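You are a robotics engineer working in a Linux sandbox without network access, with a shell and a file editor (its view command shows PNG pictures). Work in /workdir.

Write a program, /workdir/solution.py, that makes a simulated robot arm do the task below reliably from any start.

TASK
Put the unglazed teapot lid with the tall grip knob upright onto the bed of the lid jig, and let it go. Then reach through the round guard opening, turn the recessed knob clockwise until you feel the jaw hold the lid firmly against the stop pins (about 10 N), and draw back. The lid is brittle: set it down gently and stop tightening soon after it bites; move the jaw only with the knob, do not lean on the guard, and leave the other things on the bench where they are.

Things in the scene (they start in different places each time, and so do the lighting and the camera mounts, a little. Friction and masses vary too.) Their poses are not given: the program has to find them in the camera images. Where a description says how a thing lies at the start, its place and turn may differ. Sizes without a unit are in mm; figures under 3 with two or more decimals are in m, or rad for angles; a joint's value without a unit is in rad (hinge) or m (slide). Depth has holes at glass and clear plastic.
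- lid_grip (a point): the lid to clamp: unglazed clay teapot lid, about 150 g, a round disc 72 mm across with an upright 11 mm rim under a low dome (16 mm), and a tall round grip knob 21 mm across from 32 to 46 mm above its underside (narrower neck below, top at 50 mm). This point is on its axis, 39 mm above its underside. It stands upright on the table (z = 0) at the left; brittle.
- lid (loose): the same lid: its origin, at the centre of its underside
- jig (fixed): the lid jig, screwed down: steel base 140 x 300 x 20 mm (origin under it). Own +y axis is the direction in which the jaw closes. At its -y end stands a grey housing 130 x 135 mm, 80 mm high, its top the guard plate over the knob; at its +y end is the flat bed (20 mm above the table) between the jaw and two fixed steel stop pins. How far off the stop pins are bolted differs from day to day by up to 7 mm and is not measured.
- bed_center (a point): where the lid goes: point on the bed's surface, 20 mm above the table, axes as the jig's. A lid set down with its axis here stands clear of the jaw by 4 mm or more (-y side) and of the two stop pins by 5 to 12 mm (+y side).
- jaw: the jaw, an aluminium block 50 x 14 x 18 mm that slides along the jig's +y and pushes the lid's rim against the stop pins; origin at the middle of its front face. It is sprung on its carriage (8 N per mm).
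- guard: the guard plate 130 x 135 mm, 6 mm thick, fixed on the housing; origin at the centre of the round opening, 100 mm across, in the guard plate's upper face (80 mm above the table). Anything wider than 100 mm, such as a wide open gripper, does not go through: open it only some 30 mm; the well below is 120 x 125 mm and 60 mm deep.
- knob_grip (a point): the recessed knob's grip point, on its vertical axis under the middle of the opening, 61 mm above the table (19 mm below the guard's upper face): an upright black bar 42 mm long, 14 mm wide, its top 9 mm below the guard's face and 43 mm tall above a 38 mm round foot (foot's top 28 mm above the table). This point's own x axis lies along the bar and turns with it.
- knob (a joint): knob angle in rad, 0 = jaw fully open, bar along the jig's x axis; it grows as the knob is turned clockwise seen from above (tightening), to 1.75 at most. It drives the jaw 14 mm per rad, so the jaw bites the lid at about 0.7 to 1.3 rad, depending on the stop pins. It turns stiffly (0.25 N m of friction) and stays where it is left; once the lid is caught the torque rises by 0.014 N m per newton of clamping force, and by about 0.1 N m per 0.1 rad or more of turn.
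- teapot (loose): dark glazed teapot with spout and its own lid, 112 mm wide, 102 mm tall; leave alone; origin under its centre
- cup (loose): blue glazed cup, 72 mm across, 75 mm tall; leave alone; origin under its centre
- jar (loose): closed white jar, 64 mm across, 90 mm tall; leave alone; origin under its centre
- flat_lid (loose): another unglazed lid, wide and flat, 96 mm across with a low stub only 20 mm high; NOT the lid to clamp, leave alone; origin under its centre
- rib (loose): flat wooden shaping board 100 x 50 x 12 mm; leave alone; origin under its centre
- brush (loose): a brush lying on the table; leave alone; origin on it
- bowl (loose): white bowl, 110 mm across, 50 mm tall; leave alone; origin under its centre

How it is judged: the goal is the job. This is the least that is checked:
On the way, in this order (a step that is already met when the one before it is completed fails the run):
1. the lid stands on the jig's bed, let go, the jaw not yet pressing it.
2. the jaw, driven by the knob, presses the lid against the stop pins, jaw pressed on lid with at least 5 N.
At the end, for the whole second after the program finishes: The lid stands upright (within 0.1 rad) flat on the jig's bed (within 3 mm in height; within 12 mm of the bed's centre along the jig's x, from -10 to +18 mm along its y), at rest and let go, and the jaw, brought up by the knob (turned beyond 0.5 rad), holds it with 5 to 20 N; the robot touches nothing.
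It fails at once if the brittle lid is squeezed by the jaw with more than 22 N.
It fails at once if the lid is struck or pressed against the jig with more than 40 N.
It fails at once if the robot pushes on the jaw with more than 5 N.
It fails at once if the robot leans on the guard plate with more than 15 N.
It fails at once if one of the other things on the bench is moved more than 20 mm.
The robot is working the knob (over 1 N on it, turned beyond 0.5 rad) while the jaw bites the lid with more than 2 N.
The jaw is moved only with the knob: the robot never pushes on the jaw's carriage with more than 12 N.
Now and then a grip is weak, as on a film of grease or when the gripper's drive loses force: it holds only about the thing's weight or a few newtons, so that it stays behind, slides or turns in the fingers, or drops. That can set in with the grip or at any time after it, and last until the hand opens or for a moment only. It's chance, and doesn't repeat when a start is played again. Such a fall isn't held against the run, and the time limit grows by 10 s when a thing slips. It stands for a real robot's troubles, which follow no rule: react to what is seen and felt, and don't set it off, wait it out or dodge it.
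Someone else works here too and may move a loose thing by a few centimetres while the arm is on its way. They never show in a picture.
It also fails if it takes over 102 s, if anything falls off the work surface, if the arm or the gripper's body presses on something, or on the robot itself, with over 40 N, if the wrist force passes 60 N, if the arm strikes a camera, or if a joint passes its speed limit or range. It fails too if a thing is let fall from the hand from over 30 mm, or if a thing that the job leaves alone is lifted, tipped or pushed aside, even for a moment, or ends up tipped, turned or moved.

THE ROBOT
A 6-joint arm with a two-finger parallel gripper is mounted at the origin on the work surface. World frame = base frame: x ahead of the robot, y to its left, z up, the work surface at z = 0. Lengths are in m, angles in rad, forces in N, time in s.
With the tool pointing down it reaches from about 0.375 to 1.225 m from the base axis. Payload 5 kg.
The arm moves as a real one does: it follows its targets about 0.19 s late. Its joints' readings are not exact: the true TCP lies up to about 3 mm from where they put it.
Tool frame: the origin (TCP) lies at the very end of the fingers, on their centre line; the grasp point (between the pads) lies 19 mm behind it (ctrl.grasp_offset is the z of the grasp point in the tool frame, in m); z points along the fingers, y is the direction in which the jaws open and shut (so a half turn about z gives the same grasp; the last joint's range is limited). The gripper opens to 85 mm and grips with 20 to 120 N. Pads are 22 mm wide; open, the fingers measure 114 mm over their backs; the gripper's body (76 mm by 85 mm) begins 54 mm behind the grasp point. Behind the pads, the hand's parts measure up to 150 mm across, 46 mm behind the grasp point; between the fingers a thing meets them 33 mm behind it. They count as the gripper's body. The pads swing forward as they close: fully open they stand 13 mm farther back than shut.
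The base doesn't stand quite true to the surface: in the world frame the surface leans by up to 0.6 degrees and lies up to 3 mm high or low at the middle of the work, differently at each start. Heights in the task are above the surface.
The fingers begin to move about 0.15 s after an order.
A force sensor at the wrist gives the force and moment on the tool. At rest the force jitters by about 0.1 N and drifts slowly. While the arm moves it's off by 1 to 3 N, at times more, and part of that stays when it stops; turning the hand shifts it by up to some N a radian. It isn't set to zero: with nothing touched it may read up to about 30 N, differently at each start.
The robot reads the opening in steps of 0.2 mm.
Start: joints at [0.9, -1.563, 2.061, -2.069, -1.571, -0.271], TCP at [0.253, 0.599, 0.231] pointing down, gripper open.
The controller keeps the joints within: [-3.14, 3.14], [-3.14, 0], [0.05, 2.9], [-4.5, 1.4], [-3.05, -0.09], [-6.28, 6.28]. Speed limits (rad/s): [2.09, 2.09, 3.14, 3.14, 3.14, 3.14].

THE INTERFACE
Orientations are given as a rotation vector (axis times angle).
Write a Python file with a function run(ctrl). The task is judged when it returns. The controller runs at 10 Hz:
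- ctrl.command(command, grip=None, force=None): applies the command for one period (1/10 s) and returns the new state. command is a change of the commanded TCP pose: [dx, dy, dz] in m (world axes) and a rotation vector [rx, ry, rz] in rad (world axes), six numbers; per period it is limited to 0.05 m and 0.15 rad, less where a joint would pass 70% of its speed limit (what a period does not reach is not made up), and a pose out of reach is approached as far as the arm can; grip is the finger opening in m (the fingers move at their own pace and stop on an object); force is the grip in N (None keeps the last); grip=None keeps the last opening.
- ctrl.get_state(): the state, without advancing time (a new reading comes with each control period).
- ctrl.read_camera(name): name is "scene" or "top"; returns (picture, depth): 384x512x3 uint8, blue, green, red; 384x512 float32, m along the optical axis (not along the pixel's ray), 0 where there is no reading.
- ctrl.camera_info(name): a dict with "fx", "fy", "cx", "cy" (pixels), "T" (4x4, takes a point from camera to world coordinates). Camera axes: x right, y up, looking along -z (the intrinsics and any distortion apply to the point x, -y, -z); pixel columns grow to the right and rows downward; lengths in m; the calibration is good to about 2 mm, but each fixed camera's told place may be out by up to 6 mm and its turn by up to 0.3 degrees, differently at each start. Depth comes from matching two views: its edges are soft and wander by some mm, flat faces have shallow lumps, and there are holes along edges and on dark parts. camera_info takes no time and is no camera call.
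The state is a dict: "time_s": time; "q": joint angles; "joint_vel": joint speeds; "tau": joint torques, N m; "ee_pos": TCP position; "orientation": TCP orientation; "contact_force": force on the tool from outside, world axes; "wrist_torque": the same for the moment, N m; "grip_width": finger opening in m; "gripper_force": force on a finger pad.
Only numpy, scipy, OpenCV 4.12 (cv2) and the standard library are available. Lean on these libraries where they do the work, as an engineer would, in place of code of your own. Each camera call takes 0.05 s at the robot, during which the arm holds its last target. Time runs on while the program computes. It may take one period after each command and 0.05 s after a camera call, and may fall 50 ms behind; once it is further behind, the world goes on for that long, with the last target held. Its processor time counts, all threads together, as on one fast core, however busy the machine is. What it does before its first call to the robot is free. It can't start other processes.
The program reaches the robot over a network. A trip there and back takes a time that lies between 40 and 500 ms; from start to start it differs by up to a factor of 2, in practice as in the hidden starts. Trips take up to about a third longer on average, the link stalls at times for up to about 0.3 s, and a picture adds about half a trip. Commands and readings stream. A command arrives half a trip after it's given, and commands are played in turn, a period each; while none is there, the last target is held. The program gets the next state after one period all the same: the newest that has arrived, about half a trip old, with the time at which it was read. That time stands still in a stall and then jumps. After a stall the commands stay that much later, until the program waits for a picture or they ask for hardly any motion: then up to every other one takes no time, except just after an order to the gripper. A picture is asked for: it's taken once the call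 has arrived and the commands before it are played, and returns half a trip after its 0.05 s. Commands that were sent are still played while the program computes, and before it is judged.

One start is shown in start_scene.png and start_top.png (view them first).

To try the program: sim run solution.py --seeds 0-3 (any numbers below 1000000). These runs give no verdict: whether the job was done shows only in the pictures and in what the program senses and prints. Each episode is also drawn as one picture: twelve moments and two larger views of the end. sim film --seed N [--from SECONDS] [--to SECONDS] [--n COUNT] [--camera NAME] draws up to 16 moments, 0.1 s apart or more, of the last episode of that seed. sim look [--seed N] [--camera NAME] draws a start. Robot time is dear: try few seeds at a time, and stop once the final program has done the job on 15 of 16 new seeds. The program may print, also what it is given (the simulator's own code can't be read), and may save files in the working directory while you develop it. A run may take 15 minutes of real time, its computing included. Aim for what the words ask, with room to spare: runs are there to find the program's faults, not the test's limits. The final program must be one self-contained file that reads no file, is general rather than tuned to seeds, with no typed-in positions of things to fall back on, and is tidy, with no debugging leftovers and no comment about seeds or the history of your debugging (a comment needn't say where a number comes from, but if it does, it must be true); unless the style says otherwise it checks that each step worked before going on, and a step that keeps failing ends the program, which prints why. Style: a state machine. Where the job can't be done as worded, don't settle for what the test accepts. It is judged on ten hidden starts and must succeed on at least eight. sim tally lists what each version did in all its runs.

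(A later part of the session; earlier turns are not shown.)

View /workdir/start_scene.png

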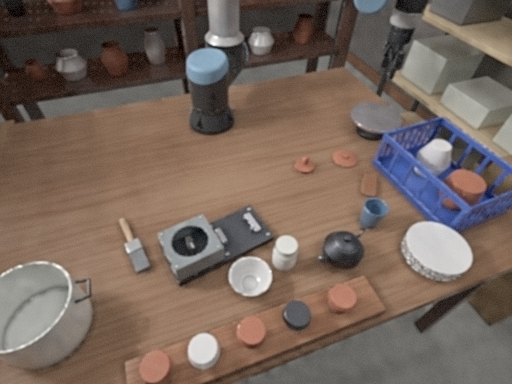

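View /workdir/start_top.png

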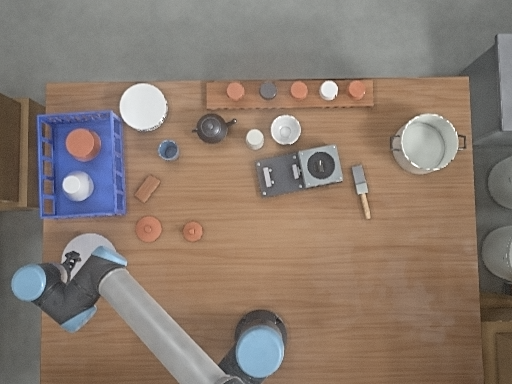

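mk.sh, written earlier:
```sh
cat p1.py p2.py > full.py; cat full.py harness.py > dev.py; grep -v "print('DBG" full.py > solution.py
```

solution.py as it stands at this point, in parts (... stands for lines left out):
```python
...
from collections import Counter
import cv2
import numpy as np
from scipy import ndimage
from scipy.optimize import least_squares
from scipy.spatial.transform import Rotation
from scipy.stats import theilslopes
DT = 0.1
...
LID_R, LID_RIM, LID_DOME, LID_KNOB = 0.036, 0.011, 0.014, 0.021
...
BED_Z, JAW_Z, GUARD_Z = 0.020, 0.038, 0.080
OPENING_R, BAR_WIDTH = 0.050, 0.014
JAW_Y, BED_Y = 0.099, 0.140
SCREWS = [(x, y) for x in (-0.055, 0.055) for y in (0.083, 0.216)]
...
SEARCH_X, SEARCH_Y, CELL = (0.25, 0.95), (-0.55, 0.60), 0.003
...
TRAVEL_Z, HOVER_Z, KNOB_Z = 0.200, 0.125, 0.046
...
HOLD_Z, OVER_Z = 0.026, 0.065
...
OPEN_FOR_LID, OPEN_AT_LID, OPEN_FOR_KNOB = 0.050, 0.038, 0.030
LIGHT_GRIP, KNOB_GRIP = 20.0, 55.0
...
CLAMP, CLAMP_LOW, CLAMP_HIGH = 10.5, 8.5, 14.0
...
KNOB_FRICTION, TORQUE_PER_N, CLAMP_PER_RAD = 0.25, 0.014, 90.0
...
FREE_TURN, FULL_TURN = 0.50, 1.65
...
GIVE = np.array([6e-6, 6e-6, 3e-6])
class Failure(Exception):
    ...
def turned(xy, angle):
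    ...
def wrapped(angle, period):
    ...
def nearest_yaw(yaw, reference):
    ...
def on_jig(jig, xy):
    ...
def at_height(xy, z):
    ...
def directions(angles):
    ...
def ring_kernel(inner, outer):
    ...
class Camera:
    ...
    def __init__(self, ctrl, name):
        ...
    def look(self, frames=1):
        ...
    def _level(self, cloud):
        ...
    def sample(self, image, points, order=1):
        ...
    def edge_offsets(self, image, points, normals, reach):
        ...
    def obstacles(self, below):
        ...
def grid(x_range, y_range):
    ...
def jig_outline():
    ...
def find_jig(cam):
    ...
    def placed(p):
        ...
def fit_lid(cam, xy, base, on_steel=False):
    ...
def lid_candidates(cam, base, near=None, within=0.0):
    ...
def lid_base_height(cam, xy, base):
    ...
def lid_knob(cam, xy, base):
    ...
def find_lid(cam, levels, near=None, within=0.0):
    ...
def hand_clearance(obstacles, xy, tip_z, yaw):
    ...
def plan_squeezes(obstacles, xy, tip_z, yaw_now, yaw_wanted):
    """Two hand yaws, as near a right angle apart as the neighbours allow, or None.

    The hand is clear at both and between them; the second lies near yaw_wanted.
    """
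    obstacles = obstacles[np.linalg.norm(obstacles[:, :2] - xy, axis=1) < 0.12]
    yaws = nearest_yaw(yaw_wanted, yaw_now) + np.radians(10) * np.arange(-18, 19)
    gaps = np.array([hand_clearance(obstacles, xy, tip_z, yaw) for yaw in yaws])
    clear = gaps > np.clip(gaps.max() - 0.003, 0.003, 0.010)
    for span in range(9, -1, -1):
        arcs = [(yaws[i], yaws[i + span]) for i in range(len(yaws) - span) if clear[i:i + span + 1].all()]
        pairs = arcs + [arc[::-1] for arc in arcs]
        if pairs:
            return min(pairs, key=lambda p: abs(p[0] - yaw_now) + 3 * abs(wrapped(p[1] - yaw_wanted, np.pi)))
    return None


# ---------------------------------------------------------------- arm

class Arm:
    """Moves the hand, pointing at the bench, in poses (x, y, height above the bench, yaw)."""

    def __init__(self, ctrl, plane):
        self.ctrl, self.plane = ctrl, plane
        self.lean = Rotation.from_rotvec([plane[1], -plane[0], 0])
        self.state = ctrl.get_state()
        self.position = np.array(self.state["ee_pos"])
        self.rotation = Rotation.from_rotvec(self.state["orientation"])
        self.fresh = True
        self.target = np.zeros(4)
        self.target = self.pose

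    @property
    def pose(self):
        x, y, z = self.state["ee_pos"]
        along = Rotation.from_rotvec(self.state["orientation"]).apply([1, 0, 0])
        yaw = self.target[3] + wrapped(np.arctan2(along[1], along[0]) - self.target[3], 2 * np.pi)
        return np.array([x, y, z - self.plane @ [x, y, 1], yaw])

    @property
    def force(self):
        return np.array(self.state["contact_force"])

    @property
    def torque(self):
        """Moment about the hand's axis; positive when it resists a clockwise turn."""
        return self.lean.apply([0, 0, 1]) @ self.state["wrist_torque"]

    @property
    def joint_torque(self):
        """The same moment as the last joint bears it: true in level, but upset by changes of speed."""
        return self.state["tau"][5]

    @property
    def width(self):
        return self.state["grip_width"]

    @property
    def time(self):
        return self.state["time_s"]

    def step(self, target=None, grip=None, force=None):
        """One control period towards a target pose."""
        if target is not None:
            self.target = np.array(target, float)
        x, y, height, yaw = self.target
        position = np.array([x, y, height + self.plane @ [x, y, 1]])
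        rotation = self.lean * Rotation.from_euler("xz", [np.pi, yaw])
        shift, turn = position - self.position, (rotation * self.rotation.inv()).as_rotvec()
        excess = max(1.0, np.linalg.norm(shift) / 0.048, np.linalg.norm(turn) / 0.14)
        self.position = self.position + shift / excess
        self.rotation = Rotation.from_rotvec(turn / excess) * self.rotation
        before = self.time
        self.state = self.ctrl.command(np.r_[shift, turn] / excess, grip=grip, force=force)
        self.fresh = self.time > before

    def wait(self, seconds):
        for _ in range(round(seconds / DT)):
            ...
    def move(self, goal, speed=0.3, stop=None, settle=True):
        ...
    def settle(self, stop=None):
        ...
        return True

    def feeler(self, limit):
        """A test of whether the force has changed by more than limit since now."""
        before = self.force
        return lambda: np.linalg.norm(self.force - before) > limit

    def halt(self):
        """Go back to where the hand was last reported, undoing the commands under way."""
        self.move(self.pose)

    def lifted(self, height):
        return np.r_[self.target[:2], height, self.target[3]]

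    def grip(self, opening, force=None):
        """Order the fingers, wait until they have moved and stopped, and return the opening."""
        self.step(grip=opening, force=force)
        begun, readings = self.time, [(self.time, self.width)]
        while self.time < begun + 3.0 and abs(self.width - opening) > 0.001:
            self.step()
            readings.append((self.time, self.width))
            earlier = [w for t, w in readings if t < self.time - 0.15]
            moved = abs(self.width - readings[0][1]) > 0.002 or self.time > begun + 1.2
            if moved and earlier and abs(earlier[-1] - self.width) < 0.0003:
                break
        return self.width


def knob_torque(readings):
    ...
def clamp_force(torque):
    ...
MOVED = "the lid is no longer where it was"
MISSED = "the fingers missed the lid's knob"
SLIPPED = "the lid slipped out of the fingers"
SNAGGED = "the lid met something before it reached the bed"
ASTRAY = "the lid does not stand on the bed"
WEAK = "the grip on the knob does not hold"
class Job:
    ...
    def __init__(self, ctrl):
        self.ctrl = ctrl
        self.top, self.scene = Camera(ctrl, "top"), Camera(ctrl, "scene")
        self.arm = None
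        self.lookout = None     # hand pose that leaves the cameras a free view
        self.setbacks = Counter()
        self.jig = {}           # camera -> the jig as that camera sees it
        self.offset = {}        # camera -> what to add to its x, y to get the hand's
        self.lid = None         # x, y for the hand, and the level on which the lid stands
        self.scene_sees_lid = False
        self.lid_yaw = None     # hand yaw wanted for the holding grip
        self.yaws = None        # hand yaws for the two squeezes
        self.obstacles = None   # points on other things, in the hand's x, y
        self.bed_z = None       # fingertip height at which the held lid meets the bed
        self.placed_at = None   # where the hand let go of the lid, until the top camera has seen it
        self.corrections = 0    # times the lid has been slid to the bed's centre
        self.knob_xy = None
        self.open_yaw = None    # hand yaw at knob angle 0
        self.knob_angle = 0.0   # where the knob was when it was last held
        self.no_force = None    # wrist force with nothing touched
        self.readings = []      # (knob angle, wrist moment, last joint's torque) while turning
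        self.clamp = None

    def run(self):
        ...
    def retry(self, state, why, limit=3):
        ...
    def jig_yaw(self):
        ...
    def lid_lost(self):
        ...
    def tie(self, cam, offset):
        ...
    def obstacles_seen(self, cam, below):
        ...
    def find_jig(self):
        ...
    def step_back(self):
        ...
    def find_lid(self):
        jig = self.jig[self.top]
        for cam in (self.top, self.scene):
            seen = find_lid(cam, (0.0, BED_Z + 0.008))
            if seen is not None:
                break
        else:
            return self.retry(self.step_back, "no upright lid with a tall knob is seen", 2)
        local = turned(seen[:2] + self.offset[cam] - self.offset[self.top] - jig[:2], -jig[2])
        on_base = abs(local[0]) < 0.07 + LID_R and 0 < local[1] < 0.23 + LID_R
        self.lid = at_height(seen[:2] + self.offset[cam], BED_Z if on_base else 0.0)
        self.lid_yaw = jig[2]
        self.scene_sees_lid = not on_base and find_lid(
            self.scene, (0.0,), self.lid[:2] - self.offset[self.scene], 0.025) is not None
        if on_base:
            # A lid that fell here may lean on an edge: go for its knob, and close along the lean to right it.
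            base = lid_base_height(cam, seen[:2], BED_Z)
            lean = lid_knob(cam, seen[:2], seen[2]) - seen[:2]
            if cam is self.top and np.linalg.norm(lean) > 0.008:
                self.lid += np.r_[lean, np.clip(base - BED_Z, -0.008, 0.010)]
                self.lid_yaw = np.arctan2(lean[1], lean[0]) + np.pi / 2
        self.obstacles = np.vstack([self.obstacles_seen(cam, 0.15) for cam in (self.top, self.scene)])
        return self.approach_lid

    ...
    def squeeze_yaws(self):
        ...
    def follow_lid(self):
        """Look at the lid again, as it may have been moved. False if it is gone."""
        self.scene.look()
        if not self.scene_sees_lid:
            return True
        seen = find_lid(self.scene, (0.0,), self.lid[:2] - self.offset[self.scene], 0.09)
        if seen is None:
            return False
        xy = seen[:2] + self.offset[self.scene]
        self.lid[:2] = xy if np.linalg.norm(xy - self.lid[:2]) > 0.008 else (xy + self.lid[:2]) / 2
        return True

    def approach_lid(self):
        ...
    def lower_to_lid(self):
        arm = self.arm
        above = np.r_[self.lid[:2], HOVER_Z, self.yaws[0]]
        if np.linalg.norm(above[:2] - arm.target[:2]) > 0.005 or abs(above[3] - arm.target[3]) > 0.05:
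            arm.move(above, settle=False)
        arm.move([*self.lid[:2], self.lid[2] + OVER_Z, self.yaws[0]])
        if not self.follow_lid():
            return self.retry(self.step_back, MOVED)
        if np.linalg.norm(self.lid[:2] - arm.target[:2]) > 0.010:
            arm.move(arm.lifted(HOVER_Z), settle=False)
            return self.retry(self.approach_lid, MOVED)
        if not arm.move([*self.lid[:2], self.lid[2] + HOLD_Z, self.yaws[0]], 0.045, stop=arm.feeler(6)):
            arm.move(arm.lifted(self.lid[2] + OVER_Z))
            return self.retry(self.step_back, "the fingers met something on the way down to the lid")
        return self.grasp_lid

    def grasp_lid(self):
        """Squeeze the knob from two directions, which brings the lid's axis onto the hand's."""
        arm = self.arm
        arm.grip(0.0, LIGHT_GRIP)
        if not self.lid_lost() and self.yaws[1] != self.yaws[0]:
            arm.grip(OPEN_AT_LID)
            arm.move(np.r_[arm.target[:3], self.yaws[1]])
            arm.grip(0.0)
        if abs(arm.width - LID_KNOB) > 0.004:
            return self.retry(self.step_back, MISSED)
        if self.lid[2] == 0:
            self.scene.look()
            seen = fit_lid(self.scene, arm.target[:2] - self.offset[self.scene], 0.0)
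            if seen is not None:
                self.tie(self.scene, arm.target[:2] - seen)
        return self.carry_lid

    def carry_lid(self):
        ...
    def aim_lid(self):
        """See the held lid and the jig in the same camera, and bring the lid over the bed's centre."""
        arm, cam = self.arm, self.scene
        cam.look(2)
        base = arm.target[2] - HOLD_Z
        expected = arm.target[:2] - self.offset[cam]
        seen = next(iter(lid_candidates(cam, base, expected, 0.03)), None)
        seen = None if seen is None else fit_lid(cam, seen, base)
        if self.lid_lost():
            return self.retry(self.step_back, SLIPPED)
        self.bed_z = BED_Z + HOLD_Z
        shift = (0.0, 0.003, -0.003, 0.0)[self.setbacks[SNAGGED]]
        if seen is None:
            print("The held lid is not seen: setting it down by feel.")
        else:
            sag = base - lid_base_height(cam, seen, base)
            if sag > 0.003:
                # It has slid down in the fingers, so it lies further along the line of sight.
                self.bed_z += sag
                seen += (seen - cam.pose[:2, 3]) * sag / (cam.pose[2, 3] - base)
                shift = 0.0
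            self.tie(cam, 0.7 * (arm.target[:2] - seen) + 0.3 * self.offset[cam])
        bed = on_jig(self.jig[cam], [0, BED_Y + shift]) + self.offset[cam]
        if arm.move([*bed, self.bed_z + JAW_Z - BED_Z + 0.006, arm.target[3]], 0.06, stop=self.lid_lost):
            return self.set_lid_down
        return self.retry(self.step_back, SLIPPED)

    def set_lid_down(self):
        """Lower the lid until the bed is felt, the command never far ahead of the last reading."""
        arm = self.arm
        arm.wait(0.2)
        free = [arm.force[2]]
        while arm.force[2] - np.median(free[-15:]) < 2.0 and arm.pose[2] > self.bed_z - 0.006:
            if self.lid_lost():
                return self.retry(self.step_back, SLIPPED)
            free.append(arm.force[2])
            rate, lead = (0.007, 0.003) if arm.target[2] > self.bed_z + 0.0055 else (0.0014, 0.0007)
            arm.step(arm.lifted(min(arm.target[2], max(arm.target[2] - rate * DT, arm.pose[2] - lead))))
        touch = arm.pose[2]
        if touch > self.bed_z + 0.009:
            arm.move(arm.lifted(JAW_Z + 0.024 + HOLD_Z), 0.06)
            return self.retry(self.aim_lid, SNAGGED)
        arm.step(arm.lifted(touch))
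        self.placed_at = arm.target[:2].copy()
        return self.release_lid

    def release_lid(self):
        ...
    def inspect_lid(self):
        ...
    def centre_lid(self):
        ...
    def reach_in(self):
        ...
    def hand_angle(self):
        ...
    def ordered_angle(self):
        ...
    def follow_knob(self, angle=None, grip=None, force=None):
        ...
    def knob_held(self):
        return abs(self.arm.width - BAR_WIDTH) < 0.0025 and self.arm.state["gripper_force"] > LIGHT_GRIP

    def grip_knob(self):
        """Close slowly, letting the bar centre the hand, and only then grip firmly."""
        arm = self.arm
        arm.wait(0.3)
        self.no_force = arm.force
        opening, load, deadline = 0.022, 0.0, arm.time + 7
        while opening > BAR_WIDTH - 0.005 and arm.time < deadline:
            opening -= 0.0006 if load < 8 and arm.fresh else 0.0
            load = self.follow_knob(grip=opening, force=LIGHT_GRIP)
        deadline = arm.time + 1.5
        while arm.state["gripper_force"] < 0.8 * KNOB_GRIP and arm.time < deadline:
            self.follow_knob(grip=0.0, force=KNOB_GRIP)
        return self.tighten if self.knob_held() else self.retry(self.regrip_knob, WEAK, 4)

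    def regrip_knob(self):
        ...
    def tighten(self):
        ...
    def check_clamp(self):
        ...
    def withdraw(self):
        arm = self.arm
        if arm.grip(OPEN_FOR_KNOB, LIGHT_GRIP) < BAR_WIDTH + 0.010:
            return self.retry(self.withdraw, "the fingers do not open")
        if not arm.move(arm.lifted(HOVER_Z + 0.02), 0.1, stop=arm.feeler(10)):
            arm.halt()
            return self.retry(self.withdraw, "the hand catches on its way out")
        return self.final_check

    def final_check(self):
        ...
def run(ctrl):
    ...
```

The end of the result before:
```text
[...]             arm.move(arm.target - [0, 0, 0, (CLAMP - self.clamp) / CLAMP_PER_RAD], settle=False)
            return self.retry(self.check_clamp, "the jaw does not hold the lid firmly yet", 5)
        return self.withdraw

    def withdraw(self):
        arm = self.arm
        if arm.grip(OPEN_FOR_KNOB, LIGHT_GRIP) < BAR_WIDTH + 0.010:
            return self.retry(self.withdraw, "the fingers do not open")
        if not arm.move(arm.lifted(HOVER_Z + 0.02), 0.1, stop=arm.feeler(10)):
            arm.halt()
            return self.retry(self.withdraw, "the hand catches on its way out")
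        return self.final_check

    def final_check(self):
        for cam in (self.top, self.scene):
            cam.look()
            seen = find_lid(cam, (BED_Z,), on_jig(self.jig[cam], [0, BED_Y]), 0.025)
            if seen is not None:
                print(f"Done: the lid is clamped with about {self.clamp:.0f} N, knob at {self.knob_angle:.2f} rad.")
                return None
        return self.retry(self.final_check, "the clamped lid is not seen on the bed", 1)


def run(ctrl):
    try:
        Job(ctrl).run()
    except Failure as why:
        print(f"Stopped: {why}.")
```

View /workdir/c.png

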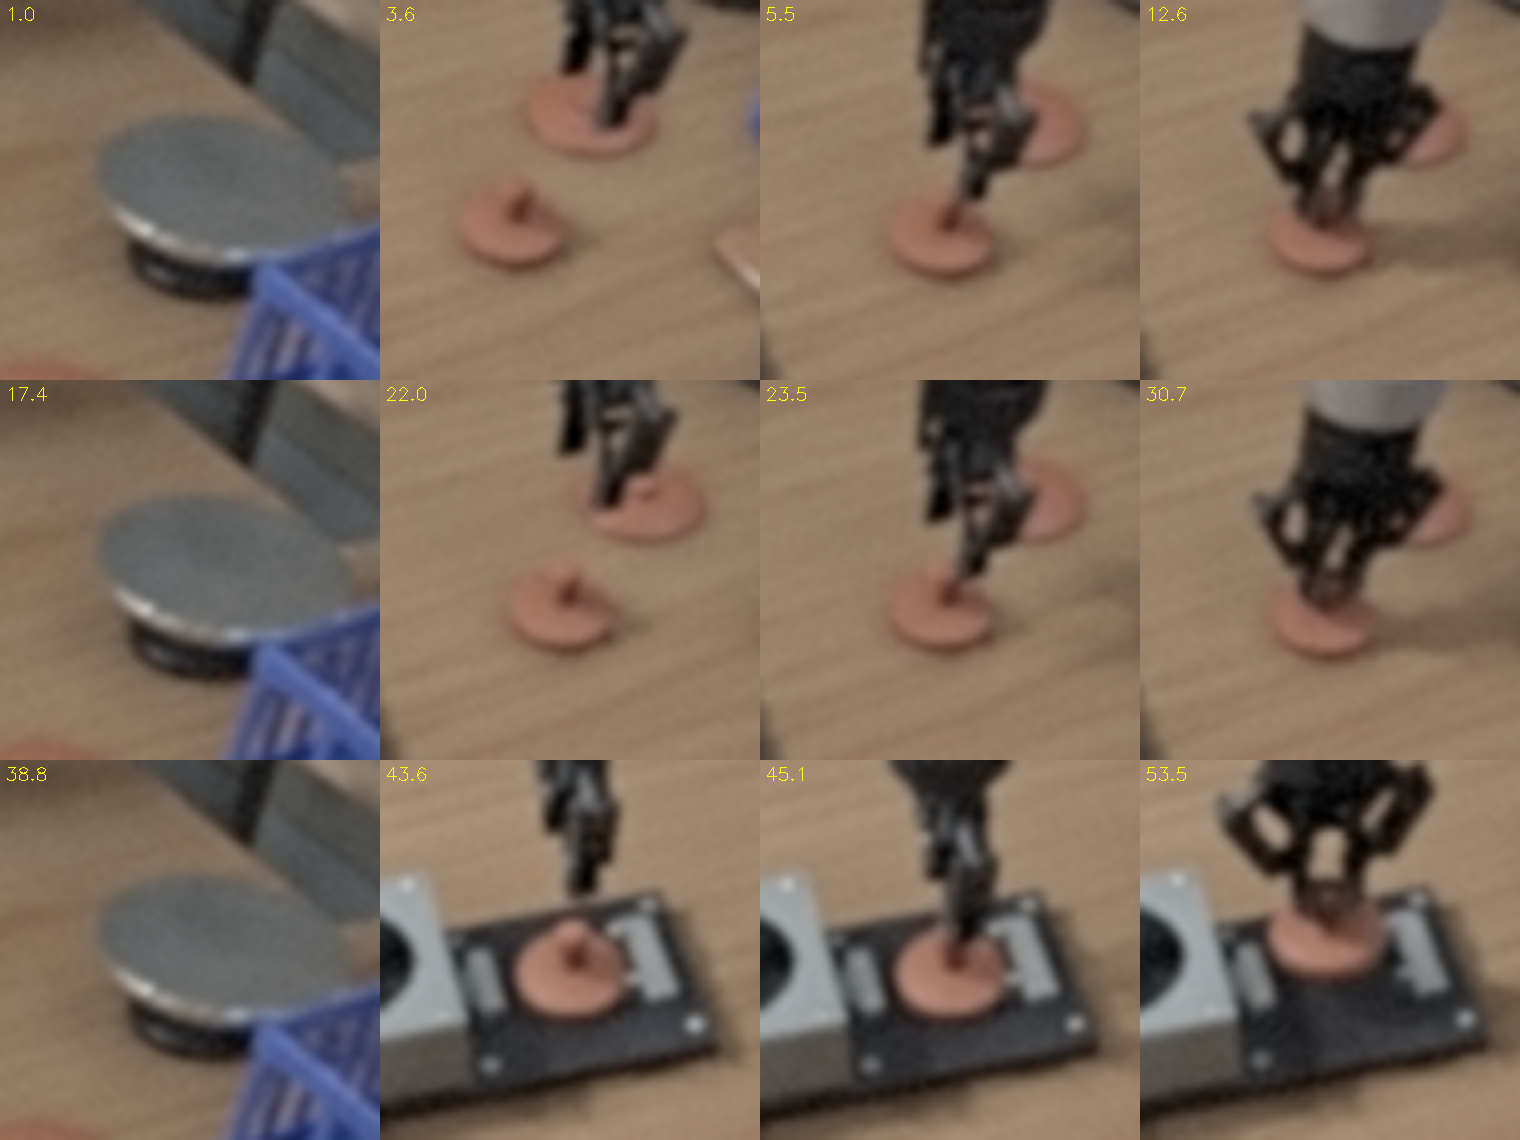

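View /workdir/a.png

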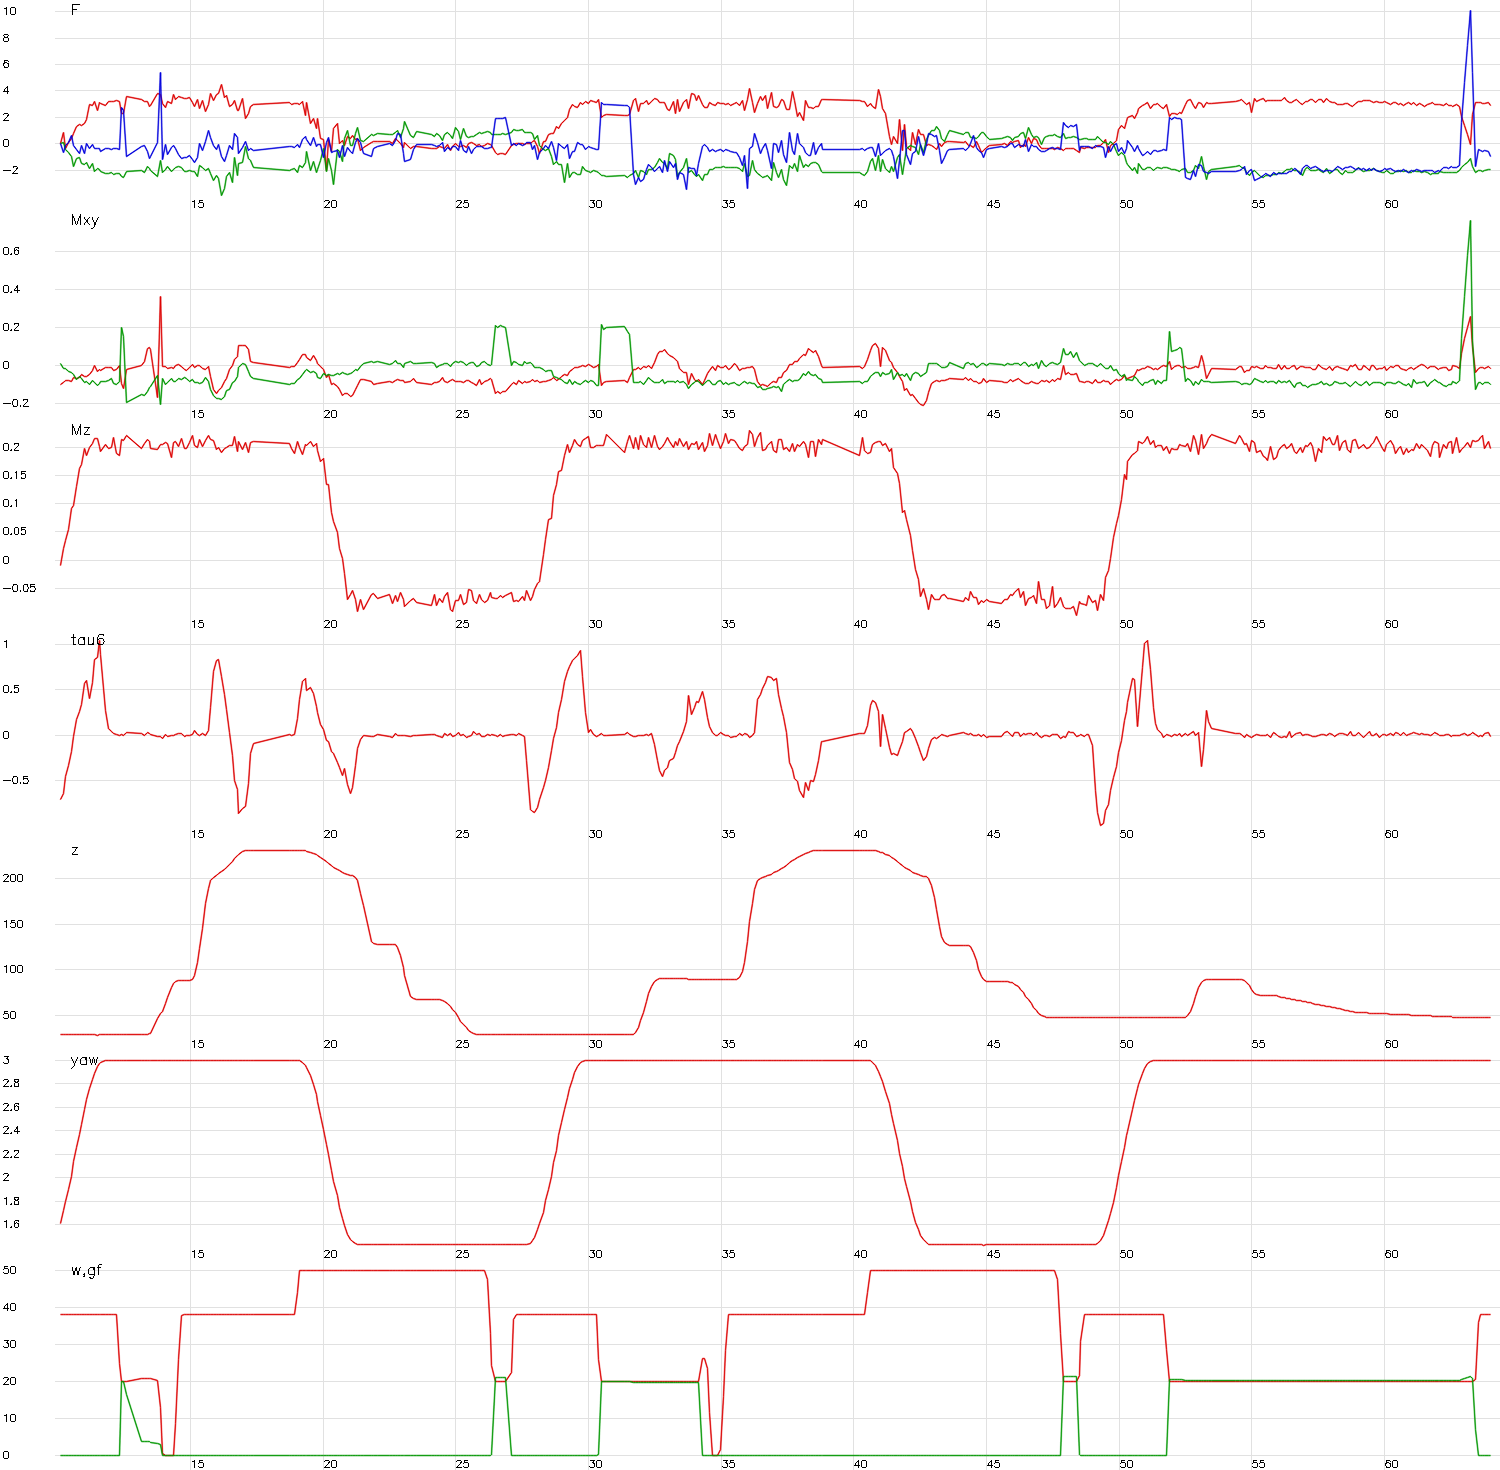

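```bash
cd /workdir; python3 - <<'E'
def sub(s,a,b):
    assert s.count(a)==1,(s.count(a),a); return s.replace(a,b)
s=open('p1.py').read()
s=sub(s,"DT = 0.1\n","DT = 0.1\nGIVE_UP_AT = 135.0\n")
open('p1.py','w').write(s)
s=open('p2.py').read()
s=sub(s,"        self.fresh = self.time > before\n",'''        self.fresh = self.time > before
        if self.time > GIVE_UP_AT:
            raise Failure("the job takes too long")
''')
s=sub(s,"        self.fresh = True\n","        self.fresh = True       # whether the last period brought a new reading\n")
s=sub(s,'''    @property
    def time(self):''','''    @property
    def squeeze(self):
        return self.state["gripper_force"]

    @property
    def time(self):''')
s=s.replace('self.arm.state["gripper_force"]','self.arm.squeeze').replace('arm.state["gripper_force"]','arm.squeeze')
s=sub(s,"        self.scene_sees_lid = False\n","")
s=sub(s,'''        self.scene_sees_lid = not on_base and find_lid(
            self.scene, (0.0,), self.lid[:2] - self.offset[self.scene], 0.025) is not None
''','')
s=sub(s,'''        if on_base:
            # A lid that fell here may lean on an edge: go for its knob, and close along the lean to right it.
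            base = lid_base_height(cam, seen[:2], BED_Z)
            lean = lid_knob(cam, seen[:2], seen[2]) - seen[:2]
            if cam is self.top and np.linalg.norm(lean) > 0.008:
                self.lid += np.r_[lean, np.clip(base - BED_Z, -0.008, 0.010)]
                self.lid_yaw = np.arctan2(lean[1], lean[0]) + np.pi / 2
''','''        knob = lid_knob(cam, seen[:2], seen[2])
        if on_base and cam is self.top and knob is not None and np.linalg.norm(knob - seen[:2]) > 0.008:
            # It has fallen and leans on an edge: go for its knob, and close along the lean to right it.
            lean = knob - seen[:2]
            rise = np.nan_to_num(lid_base_height(cam, seen[:2], BED_Z) - BED_Z)
            self.lid += np.r_[lean, np.clip(rise, -0.008, 0.010)]
            self.lid_yaw = np.arctan2(lean[1], lean[0]) + np.pi / 2
''')
s=sub(s,'''        """Look at the lid again, as it may have been moved. False if it is gone."""
        self.scene.look()
        if not self.scene_sees_lid:
            return True
        seen = find_lid(self.scene, (0.0,), self.lid[:2] - self.offset[self.scene], 0.09)
        if seen is None:
            return False
''','''        """Look again at a lid on the bench, as it may have been moved. False if it has to be searched for."""
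        self.scene.look()
        if self.lid[2] > 0:
            return True
        seen = find_lid(self.scene, (0.0,), self.lid[:2] - self.offset[self.scene], 0.09)
        if seen is None:
            # Once it has been searched for and found again, it is taken to be merely hidden from this side.
            return self.setbacks[MOVED] > 0
''')
s=sub(s,'''            arm.grip(0.0)
        if abs(arm.width - LID_KNOB) > 0.004:
''','''        return self.hold_lid

    def hold_lid(self):
        """Take the holding grip, and tie the scene camera to the hand by the lid that is now on its axis."""
        arm = self.arm
        arm.grip(0.0)
        if abs(arm.width - LID_KNOB) > 0.004:
''')
s=sub(s,'''        return self.carry_lid
''','''        arm.step()
        if arm.squeeze < LIGHT_GRIP / 2:
            arm.grip(OPEN_AT_LID)
            return self.retry(self.hold_lid, "the grip on the lid is weak")
        return self.carry_lid
''')
s=sub(s,"    def grasp_lid(self):\n        \"\"\"Squeeze the knob from two directions, which brings the lid's axis onto the hand's.\"\"\"","    def square_lid(self):\n        \"\"\"Squeeze the knob across the holding direction, so that the two grips centre it both ways.\"\"\"")
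s=sub(s,"self.grasp_lid","self.square_lid")
s=sub(s,'''        if self.lid_lost():
            return self.retry(self.step_back, SLIPPED)
        self.bed_z = BED_Z''','''        sag = 0.0 if seen is None else base - lid_base_height(cam, seen, base)
        arm.step()
        if self.lid_lost() or sag > 0.022:
            return self.retry(self.step_back, SLIPPED)
        self.bed_z = BED_Z''')
s=sub(s,'''            sag = base - lid_base_height(cam, seen, base)
            print''','''            print''')
s=sub(s,'''        """Order the fingers, wait until they have moved and stopped, and return the opening."""''','''        """Order the fingers, wait until they have arrived or stopped, and return the opening."""''')
s=sub(s,'''    def halt(self):
        """Go back to where the hand was last reported, undoing the commands under way."""
        self.move(self.pose)

''','')
s=sub(s,"arm.halt()","arm.move(arm.pose)")
s=sub(s,'''    def lifted(self, height):
''','''    def lifted(self, height):
        """The present target, at another height."""
''')
open('p2.py','w').write(s)
E
sh mk.sh; grep -c DBG solution.py; OMP_NUM_THREADS=1 python3 -c "import solution"; time sim run solution.py --seeds 100-107
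```

```text
0
seed 100: ran (52.87 s, 0.33 s of it while the program computed)
  peaks (forces smoothed over 0.04 s; joint_speed as a share of its limit): {'wrist_N': 9.72, 'joint_speed': 0.37}
  printed:
    Done: the lid is clamped with about 11 N, knob at 1.19 rad.
seed 101: ran (56.65 s, 0.13 s of it while the program computed)
  peaks (forces smoothed over 0.04 s; joint_speed as a share of its limit): {'wrist_N': 10.31, 'joint_speed': 0.37}
  printed:
    Done: the lid is clamped with about 11 N, knob at 1.38 rad.
seed 102: ran (63.34 s, 0.33 s of it while the program computed)
  peaks (forces smoothed over 0.04 s; joint_speed as a share of its limit): {'wrist_N': 11.36, 'joint_speed': 0.37}; upsets: ['lid was moved 26 mm at 2.5 s']
  printed:
    Done: the lid is clamped with about 11 N, knob at 1.14 rad.
seed 103: ran (50.73 s, 0.37 s of it while the program computed)
  peaks (forces smoothed over 0.04 s; joint_speed as a share of its limit): {'wrist_N': 7.51, 'joint_speed': 0.46}; upsets: ['lid was moved 18 mm at 2.5 s']
  printed:
    Done: the lid is clamped with about 10 N, knob at 0.94 rad.
seed 104: ran (64.84 s, 0.17 s of it while the program computed)
  peaks (forces smoothed over 0.04 s; joint_speed as a share of its limit): {'wrist_N': 11.03, 'joint_speed': 0.4}
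  printed:
    Done: the lid is clamped with about 11 N, knob at 1.29 rad.
seed 105: ran (58.18 s, 0.12 s of it while the program computed)
  peaks (forces smoothed over 0.04 s; joint_speed as a share of its limit): {'wrist_N': 6.39, 'joint_speed': 0.37}; upsets: ['lid was moved 29 mm at 2.4 s']
  printed:
    Done: the lid is clamped with about 10 N, knob at 1.01 rad.
seed 106: ran (54.59 s, 0.42 s of it while the program computed)
  peaks (forces smoothed over 0.04 s; joint_speed as a share of its limit): {'wrist_N': 9.62, 'joint_speed': 0.42}
  printed:
    Done: the lid is clamped with about 11 N, knob at 1.27 rad.
seed 107: ran (49.67 s, 0.19 s of it while the program computed)
  peaks (forces smoothed over 0.04 s; joint_speed as a share of its limit): {'wrist_N': 7.0, 'joint_speed': 0.43}
  printed:
    Done: the lid is clamped with about 11 N, knob at 0.96 rad.
seed 100 drawn, picture: /workdir/pics/film_34_100.png
seed 101 drawn, picture: /workdir/pics/film_34_101.png
seed 102 drawn, picture: /workdir/pics/film_34_102.png
seed 103 drawn, picture: /workdir/pics/film_34_103.png
seed 104 drawn, picture: /workdir/pics/film_34_104.png
seed 105 drawn, picture: /workdir/pics/film_34_105.png
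seed 106 drawn, picture: /workdir/pics/film_34_106.png
seed 107 drawn, picture: /workdir/pics/film_34_107.png
8 run

real	4m2.071s
user	0m0.059s
sys	0m0.032s
```

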